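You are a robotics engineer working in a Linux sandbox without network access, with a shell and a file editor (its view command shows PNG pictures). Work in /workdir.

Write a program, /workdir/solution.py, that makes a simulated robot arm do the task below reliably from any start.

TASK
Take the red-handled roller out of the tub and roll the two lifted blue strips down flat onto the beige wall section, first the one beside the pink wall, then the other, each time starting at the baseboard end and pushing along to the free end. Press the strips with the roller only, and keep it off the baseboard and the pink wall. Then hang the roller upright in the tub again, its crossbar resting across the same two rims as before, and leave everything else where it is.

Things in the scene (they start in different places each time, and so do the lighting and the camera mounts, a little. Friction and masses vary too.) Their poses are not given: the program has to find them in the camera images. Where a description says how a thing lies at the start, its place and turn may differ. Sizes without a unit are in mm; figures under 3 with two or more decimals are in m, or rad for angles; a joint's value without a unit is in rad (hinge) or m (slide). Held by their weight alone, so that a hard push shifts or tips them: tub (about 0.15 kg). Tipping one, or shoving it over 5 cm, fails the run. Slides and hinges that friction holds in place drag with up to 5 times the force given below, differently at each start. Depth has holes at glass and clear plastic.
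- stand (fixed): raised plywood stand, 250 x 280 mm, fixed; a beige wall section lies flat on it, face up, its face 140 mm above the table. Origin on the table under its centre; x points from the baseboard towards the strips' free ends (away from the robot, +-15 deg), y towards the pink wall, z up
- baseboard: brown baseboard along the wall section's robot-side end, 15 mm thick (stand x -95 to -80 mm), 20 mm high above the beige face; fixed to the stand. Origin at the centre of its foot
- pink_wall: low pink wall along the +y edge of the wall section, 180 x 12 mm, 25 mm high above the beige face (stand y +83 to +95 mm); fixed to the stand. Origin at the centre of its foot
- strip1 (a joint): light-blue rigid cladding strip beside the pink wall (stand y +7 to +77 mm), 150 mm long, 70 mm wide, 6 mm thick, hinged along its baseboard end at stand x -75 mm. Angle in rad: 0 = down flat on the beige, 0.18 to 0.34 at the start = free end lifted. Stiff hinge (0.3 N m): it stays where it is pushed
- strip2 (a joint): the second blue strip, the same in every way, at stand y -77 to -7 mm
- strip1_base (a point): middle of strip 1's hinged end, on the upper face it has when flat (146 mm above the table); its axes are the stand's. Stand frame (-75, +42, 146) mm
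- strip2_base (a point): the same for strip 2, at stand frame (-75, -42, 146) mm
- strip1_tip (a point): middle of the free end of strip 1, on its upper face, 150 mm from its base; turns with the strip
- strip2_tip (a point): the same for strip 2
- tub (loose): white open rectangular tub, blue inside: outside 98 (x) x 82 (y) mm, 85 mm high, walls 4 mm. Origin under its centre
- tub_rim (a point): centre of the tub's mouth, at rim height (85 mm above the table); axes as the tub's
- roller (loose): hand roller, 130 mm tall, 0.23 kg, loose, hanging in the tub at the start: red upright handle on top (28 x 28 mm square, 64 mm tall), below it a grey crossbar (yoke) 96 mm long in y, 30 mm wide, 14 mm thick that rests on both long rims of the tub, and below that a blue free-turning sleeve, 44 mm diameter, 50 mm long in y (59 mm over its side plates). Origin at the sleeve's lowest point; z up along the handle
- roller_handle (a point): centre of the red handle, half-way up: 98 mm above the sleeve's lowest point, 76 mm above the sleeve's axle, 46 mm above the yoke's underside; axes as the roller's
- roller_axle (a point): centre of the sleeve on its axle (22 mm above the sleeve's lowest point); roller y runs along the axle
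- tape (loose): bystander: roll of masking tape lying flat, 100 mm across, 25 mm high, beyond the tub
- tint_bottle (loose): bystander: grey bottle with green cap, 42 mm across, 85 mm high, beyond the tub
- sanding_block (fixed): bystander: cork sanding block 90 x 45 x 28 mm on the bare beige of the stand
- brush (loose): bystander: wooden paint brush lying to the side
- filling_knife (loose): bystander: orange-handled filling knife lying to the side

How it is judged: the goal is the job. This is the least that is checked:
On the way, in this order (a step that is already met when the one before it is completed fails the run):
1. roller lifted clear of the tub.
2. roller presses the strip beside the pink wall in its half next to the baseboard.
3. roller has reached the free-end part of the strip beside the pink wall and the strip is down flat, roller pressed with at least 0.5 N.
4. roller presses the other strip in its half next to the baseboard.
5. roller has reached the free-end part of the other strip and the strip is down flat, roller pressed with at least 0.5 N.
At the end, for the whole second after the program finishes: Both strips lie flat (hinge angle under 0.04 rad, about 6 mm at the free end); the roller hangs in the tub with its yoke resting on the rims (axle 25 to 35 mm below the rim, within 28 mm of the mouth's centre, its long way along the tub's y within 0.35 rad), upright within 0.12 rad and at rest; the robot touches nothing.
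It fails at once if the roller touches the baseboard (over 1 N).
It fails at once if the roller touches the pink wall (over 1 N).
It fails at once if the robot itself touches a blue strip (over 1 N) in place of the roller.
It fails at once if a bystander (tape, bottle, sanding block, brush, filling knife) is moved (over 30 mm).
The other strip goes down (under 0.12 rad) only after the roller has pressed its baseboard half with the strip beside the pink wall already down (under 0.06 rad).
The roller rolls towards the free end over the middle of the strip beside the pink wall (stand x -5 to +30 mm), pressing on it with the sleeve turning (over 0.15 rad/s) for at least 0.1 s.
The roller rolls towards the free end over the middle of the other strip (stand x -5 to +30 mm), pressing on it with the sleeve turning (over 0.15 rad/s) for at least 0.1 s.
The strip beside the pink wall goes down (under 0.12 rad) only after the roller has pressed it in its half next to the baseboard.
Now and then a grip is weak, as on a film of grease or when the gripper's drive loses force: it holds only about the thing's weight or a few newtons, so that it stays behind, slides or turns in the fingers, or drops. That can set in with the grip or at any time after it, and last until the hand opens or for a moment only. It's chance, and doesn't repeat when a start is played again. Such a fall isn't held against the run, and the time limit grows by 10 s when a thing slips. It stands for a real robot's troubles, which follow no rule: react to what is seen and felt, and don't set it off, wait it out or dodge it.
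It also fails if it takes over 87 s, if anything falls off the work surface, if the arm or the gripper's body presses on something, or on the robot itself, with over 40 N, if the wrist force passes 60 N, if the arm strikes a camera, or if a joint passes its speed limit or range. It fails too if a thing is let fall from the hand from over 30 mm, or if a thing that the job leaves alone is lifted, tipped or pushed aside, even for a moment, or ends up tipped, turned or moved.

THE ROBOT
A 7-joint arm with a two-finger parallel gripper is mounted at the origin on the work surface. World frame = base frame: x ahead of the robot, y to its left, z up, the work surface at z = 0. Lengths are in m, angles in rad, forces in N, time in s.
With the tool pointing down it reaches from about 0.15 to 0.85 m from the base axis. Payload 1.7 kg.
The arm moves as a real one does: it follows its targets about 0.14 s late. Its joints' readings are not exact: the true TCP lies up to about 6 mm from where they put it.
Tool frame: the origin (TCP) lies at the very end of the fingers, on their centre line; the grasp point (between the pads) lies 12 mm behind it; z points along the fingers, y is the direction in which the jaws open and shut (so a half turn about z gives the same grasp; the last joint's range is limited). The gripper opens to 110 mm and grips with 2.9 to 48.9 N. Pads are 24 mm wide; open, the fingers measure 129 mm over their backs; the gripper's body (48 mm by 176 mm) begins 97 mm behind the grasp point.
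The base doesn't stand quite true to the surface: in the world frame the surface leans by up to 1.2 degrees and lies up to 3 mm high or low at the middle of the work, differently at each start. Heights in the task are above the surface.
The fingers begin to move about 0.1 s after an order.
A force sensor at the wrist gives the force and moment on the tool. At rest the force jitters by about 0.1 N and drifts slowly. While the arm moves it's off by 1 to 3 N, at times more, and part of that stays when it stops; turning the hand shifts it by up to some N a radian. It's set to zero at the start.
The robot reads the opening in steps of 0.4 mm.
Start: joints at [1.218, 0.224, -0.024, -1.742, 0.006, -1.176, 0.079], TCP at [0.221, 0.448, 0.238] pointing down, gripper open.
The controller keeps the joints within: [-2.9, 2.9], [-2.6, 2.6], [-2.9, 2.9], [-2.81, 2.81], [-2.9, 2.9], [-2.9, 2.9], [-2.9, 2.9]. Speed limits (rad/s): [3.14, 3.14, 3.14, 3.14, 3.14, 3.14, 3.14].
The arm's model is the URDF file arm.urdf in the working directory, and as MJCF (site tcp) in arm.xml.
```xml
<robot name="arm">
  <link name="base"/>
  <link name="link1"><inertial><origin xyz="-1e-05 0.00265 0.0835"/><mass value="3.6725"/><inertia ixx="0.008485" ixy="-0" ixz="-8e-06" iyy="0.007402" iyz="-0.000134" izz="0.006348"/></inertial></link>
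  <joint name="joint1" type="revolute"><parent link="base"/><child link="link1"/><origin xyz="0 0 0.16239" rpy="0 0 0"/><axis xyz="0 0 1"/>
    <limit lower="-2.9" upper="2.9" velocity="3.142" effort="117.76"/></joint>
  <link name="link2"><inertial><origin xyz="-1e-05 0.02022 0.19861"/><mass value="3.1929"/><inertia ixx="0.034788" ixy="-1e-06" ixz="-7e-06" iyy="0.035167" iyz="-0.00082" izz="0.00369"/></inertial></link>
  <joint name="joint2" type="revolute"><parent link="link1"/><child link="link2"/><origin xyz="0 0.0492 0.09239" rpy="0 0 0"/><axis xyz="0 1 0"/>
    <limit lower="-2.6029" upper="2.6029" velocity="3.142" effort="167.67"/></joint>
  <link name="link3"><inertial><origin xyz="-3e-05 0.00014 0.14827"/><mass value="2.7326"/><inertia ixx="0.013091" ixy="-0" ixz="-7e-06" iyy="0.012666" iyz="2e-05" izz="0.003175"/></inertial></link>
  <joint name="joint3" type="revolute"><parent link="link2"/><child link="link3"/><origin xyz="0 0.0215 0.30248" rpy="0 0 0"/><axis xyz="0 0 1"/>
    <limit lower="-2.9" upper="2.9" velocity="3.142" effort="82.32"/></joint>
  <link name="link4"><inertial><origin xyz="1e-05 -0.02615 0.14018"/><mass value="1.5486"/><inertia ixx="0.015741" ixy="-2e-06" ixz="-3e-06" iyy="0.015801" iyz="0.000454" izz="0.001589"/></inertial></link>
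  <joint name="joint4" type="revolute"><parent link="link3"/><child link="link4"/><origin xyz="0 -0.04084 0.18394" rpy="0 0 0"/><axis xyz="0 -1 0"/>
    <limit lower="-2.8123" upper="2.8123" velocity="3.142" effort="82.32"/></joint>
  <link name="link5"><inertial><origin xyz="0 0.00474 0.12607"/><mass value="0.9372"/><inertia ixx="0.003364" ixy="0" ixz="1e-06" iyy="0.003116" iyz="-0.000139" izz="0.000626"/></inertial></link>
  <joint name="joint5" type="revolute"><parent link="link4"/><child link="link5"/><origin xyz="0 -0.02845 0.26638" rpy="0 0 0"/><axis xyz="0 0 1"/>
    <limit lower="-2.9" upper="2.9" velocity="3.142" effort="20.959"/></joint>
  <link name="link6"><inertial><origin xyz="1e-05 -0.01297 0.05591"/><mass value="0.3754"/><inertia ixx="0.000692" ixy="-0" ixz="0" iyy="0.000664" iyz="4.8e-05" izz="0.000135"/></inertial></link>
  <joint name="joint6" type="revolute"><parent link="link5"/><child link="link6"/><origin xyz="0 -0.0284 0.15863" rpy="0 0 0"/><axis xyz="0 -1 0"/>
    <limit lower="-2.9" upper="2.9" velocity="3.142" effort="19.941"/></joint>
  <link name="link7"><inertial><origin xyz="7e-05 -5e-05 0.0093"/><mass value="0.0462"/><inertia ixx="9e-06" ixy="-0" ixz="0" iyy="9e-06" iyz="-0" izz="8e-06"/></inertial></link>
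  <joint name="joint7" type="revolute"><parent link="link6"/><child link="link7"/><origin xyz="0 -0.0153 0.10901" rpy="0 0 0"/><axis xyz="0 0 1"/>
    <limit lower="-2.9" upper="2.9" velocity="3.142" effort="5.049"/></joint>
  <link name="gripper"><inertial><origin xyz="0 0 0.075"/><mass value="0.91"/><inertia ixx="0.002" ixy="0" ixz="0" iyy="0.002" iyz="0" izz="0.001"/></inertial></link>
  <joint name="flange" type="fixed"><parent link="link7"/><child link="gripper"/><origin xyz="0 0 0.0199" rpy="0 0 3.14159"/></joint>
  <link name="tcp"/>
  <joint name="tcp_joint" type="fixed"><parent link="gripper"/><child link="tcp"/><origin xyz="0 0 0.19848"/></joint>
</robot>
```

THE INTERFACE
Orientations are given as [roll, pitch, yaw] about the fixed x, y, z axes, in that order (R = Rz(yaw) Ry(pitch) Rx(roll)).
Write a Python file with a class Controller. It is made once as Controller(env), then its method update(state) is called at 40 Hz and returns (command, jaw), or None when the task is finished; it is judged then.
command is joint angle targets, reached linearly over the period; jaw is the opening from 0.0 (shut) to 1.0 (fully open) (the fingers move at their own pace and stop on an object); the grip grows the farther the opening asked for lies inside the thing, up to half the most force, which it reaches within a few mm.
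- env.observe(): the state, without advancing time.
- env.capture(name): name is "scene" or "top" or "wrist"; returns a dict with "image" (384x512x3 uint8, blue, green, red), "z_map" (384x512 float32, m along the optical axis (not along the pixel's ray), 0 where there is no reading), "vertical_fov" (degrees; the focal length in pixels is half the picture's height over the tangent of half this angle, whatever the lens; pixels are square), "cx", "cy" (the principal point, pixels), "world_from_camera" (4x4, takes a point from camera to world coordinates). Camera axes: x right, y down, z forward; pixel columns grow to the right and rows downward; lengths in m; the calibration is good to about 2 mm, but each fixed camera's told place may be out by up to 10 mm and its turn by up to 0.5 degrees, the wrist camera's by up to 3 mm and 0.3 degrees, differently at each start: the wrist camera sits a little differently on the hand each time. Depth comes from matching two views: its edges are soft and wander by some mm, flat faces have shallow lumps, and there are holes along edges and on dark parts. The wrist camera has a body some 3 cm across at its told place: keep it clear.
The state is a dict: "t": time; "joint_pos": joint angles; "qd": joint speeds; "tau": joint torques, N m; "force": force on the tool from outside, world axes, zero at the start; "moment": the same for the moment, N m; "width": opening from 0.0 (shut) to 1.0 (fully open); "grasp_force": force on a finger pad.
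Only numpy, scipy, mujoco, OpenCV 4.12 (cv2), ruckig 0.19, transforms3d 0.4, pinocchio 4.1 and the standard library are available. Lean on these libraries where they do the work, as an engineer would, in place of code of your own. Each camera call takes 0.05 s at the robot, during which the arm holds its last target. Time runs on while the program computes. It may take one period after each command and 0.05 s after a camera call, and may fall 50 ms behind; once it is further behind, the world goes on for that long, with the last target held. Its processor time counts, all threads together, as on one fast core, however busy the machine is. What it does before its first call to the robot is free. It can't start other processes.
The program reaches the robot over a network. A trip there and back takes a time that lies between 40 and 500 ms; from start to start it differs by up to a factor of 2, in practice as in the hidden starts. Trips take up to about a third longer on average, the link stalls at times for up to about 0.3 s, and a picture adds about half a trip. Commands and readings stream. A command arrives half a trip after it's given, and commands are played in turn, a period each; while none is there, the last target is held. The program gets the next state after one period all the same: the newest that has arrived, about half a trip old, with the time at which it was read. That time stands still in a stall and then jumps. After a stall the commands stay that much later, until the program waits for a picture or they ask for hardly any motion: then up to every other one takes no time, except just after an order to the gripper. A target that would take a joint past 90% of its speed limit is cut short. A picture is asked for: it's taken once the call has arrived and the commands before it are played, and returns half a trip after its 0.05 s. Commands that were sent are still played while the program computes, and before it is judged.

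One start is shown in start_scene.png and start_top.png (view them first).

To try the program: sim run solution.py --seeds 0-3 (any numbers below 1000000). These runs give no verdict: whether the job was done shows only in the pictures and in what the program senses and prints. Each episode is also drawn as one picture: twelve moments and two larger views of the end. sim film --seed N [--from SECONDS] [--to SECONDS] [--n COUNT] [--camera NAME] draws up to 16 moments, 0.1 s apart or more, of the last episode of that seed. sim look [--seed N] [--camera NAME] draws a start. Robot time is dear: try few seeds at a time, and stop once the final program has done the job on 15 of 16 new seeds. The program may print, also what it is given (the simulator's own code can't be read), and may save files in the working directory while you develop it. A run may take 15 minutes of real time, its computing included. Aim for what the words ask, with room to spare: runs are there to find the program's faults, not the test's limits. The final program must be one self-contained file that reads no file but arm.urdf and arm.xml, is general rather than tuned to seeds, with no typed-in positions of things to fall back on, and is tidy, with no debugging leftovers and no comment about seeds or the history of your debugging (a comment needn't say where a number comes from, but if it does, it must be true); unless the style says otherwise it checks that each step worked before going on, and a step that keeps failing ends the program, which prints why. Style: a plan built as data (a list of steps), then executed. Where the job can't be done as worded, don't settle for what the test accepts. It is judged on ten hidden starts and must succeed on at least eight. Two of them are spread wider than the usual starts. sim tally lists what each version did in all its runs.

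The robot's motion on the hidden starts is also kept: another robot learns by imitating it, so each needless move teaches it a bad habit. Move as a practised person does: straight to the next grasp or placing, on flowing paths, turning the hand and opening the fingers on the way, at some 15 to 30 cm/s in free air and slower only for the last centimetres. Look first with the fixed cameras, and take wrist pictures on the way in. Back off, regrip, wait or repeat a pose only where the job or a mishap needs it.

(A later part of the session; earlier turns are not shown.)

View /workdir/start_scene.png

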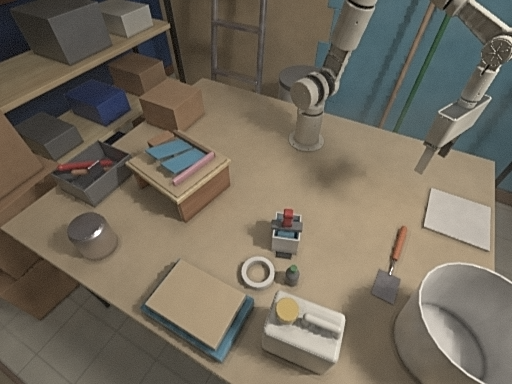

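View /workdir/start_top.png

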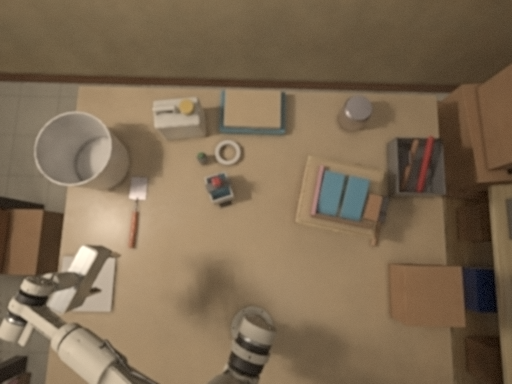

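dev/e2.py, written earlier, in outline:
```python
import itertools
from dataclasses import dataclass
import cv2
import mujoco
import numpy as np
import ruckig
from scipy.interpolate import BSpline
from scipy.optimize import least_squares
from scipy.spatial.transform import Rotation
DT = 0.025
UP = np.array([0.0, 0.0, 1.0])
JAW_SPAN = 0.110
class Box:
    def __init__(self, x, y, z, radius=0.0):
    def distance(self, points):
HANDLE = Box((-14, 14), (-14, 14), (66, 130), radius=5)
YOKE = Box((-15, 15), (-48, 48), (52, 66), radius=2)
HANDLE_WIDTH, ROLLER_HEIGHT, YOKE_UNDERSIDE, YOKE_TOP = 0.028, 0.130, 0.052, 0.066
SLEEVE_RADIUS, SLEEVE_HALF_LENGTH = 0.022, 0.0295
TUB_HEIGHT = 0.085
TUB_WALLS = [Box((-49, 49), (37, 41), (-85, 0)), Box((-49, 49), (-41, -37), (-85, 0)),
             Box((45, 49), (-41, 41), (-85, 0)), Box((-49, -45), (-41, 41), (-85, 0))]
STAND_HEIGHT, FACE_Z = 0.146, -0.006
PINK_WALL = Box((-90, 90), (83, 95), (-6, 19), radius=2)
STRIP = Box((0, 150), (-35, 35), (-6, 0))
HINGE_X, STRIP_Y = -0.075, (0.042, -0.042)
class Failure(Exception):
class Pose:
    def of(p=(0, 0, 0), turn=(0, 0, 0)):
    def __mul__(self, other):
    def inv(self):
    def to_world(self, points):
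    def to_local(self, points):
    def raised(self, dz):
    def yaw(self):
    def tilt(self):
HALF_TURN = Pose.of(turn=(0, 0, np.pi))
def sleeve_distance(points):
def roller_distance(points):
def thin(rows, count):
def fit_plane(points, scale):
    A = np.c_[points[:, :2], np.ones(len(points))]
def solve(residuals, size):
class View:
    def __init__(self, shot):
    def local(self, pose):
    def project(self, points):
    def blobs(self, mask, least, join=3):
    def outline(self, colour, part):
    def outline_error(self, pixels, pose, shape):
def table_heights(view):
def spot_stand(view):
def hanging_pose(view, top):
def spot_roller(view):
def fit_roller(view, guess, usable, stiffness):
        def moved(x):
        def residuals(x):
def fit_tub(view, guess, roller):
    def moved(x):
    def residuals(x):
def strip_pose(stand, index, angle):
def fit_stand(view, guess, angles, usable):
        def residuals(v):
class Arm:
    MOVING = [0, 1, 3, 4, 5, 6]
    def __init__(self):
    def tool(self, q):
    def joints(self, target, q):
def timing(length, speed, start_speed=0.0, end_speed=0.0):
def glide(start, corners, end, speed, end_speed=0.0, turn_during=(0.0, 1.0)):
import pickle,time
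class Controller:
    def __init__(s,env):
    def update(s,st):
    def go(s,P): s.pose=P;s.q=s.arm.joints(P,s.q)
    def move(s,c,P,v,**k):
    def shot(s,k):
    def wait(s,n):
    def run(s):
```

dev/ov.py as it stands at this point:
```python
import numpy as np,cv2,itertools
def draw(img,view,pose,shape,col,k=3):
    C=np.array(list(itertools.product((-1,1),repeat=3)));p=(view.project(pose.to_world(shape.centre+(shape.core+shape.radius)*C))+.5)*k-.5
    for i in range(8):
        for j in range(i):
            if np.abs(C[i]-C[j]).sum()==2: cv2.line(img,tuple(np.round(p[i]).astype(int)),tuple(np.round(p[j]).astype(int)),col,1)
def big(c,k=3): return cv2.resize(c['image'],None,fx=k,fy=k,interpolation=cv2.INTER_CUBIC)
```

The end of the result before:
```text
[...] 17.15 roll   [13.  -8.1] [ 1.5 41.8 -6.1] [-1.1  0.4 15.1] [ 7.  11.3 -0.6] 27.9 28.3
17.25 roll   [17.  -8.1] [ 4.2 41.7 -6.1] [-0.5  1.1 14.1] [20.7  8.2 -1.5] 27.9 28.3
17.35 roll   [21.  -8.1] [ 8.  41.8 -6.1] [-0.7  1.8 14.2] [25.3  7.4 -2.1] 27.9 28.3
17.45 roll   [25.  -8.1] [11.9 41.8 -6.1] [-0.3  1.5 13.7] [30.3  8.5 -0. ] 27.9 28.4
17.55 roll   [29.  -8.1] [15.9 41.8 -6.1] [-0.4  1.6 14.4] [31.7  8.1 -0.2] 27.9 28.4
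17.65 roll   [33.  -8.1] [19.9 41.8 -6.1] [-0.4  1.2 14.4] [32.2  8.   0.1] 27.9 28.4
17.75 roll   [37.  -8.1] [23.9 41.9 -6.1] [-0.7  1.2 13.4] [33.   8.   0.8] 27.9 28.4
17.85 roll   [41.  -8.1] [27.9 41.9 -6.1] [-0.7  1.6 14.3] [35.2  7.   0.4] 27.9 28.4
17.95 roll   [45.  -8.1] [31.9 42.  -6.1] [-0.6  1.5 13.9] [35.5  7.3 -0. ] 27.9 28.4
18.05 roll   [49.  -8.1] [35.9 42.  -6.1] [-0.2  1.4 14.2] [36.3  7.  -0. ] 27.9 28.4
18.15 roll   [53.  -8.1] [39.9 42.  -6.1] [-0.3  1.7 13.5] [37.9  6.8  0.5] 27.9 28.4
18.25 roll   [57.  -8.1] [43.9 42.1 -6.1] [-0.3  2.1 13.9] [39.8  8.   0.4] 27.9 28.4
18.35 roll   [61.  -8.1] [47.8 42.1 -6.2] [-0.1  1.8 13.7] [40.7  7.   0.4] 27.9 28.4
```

```bash
cd /workdir; cp dev/p0b.py dev/p0c.py; cat > dev/t2.py <<'E'
import pickle,glob,time
from e2 import *
from ov import *
np.set_printoptions(precision=4,suppress=True)
def s(p): return None if p is None else (p.p*1000,np.degrees(Rotation.from_matrix(p.R).as_euler('xyz')).round(1))
A=Arm();rows=[];G=Pose(np.array([0,0,.070]),DOWN)
for f in sorted(glob.glob('data/x_*.pkl')):
    d=pickle.load(open(f,'rb'));S=Pose(*d['S'][:2]);row=[]
    for n in('stand','after','stand2'):
        v=View(d[n]);mount=Pose(np.array([.0825,-.0228,-.1789]),Rotation.from_euler('xyz',[-.2806,.0004,1.57]).as_matrix())
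        tool=v.camera*mount.inv();x,y,z=cv2.split(v.local(tool));us=v.valid&~((abs(x)<.018)&(abs(y)>.013)&(z<.003))
        g=tool*G.inv();R=fit_roller(v,g,us,np.array([.3,0,0,0,.6,.6]));o=fit_stand(v,S,d['S'][2],v.valid&(z>.085))
        print(n,s(g.inv()*R),s(S.inv()*o[0]) if o else None,o and o[1])
        a=big(d[n],2);draw(a,v,R,HANDLE,(0,255,0),2);draw(a,v,R,YOKE,(0,255,255),2);row.append(a[100:,360:])
    rows.append(np.hstack(row))
cv2.imwrite('pics/a.png',np.vstack(rows))
E
python dev/t2.py
```

```text
stand (array([ 1.1477,  2.3839, -0.5641]), array([0.5, 0.5, 0.1])) (array([-0.0022,  0.0127,  0.003 ]), array([0., 0., 0.])) [0.295  0.2914]
after (array([ 1.6408,  1.7725, -0.6062]), array([0.1, 0.2, 0.1])) (array([0.369 , 1.4169, 0.4169]), array([ 0.1,  0.2, -0.2])) [-0.0021  0.295 ]
stand2 (array([ 1.4216,  1.8613, -0.6284]), array([0.2, 0.3, 0.2])) None None
stand (array([-1.8029, -0.7241, -0.9337]), array([-1.2,  0.9,  0.1])) (array([ 0.0288, -0.0592, -0.0062]), array([ 0., -0., -0.])) [0.3143 0.2727]
after (array([-0.5207,  1.5864,  4.7556]), array([-0.2,  0. ,  2.3])) None None
stand2 (array([-0.4161,  3.2437,  4.4612]), array([0.6, 0. , 1.5])) (array([  2.1055, -11.8021,   0.2028]), array([-0.1,  0.2,  0.1])) [-0.0014  0.2739]
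stand (array([ 1.3381,  2.2982, -0.5762]), array([0.4, 0.3, 0.1])) (array([0.0076, 0.0045, 0.0265]), array([-0., -0.,  0.])) [0.2274 0.1802]
after (array([1.0725, 3.3971, 5.0971]), array([-0. ,  0.4,  0.1])) (array([0.8292, 1.5041, 0.1615]), array([-0.1, -0.1, -0.4])) [-0.0024  0.1797]
stand2 (array([1.6272, 3.6405, 5.0682]), array([0.2, 0.1, 0.1])) None None
```

View /workdir/pics/a.png

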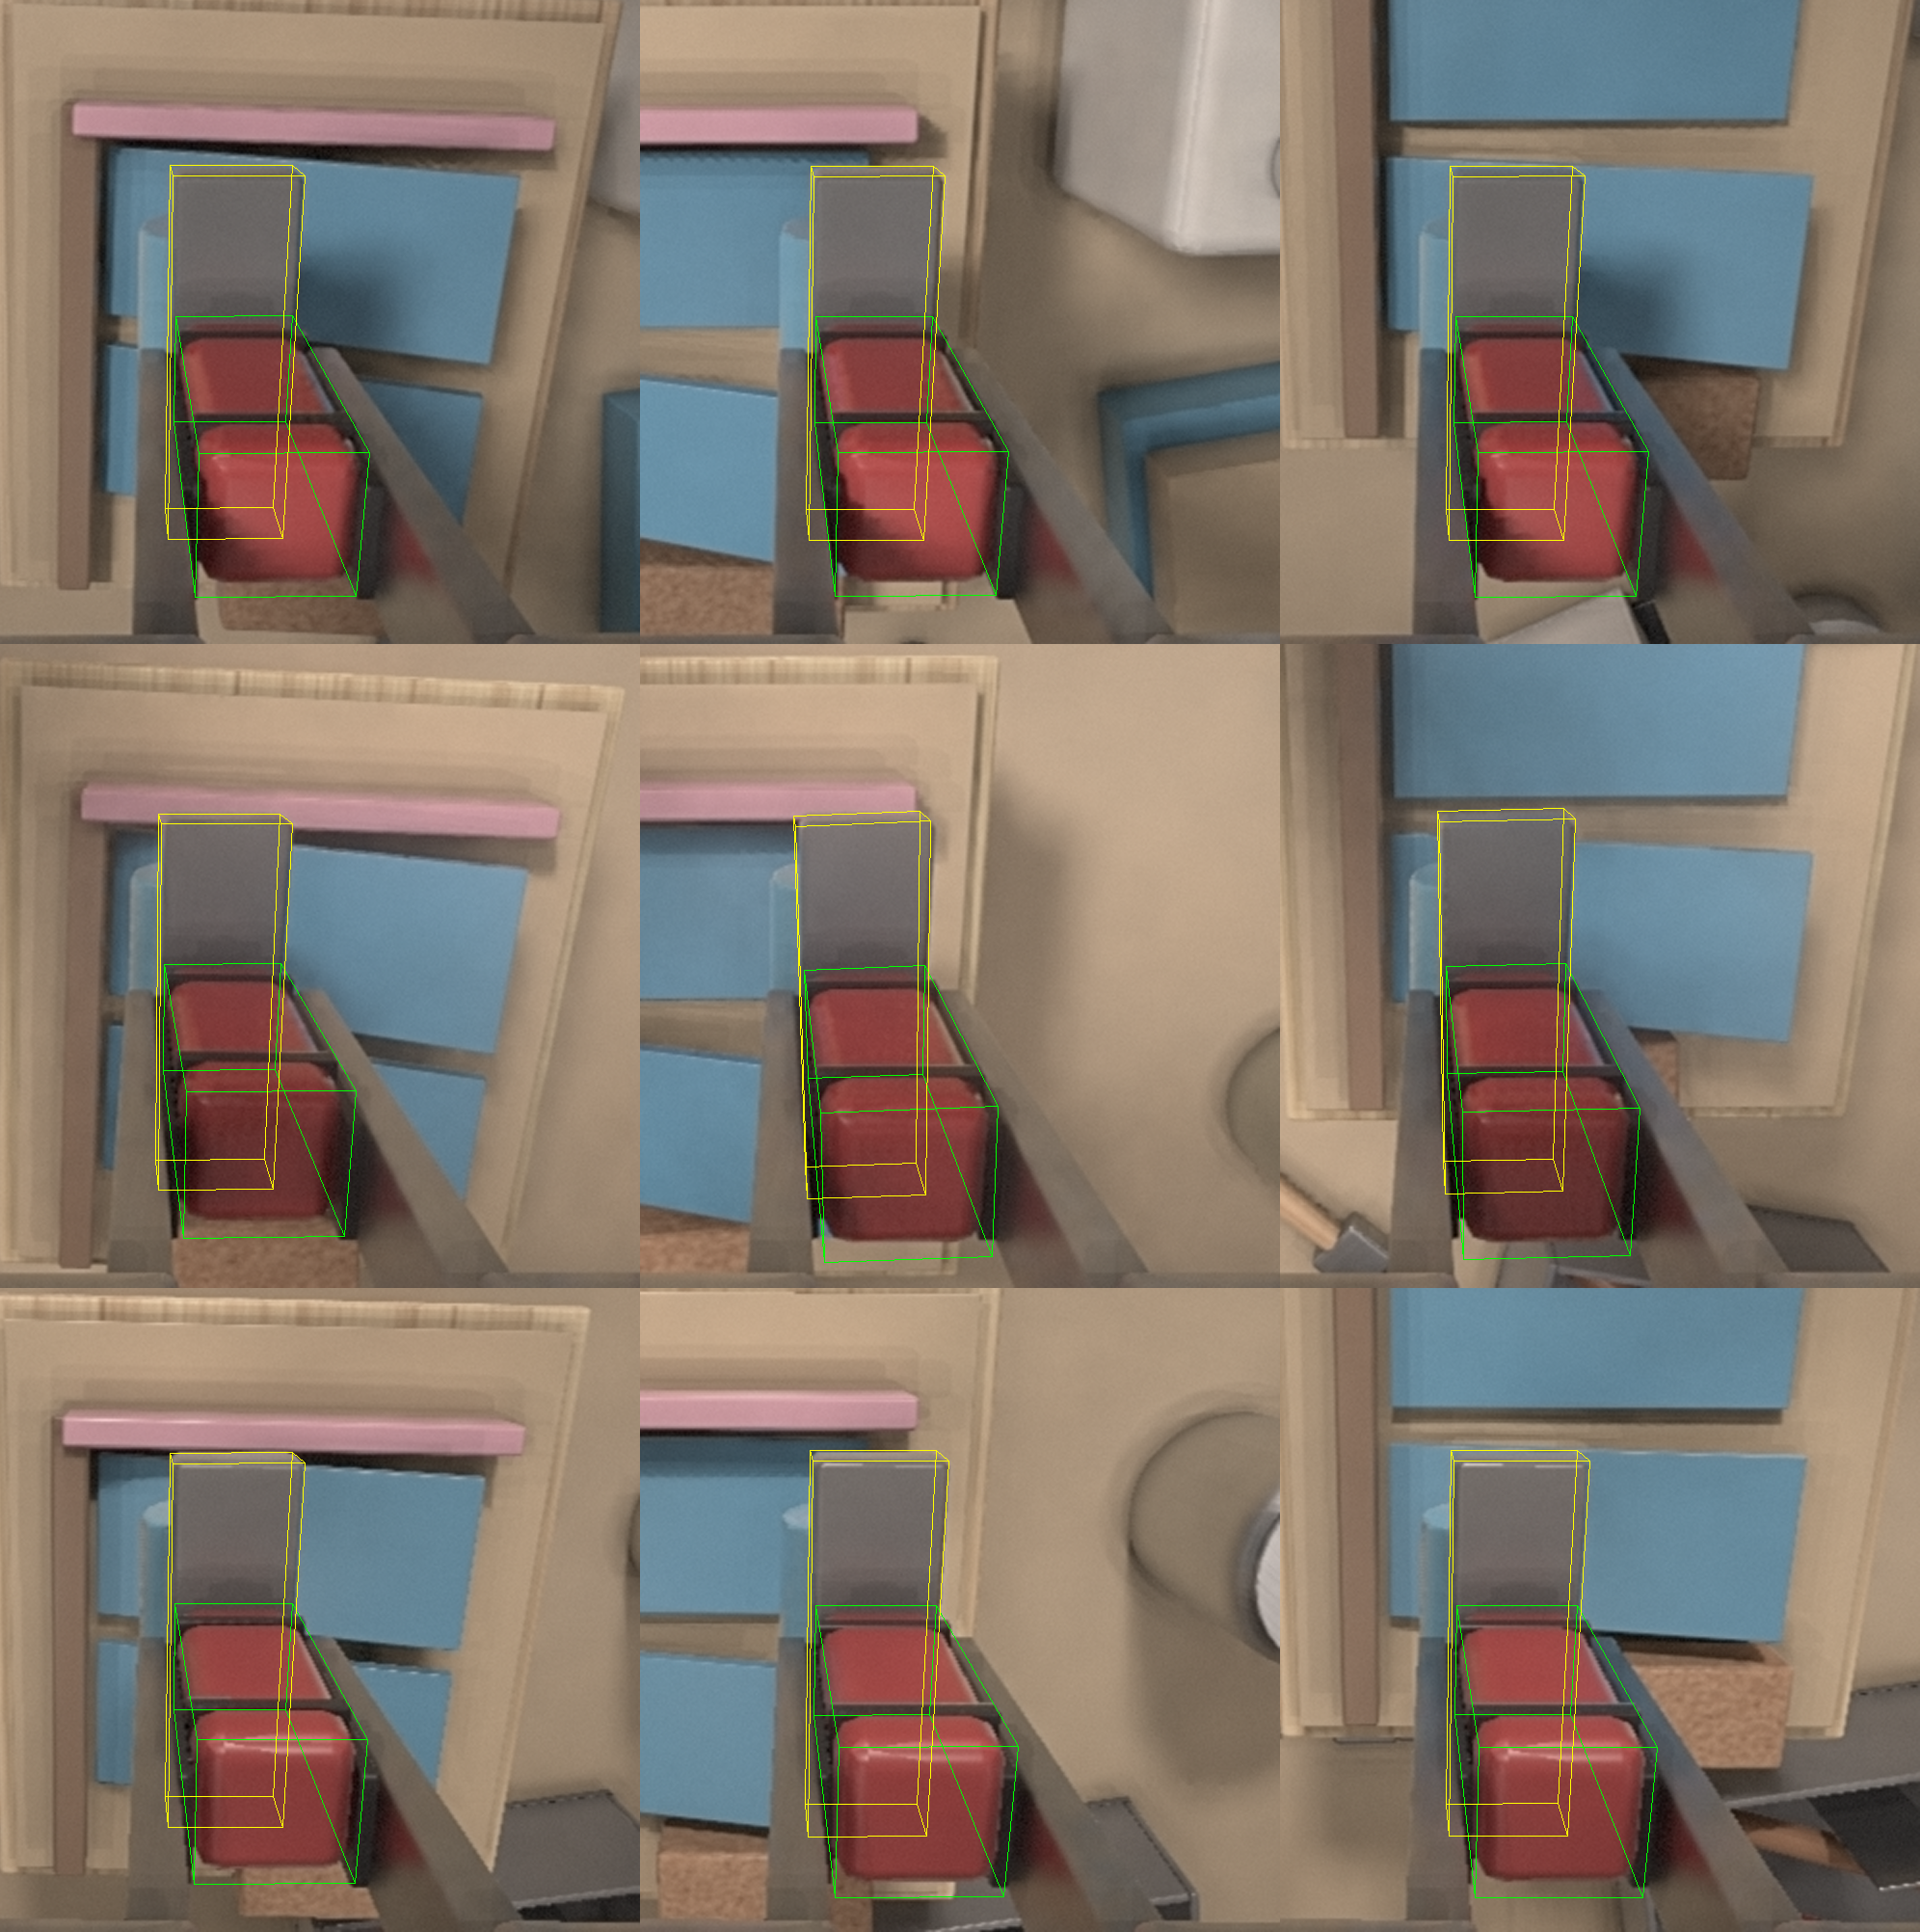

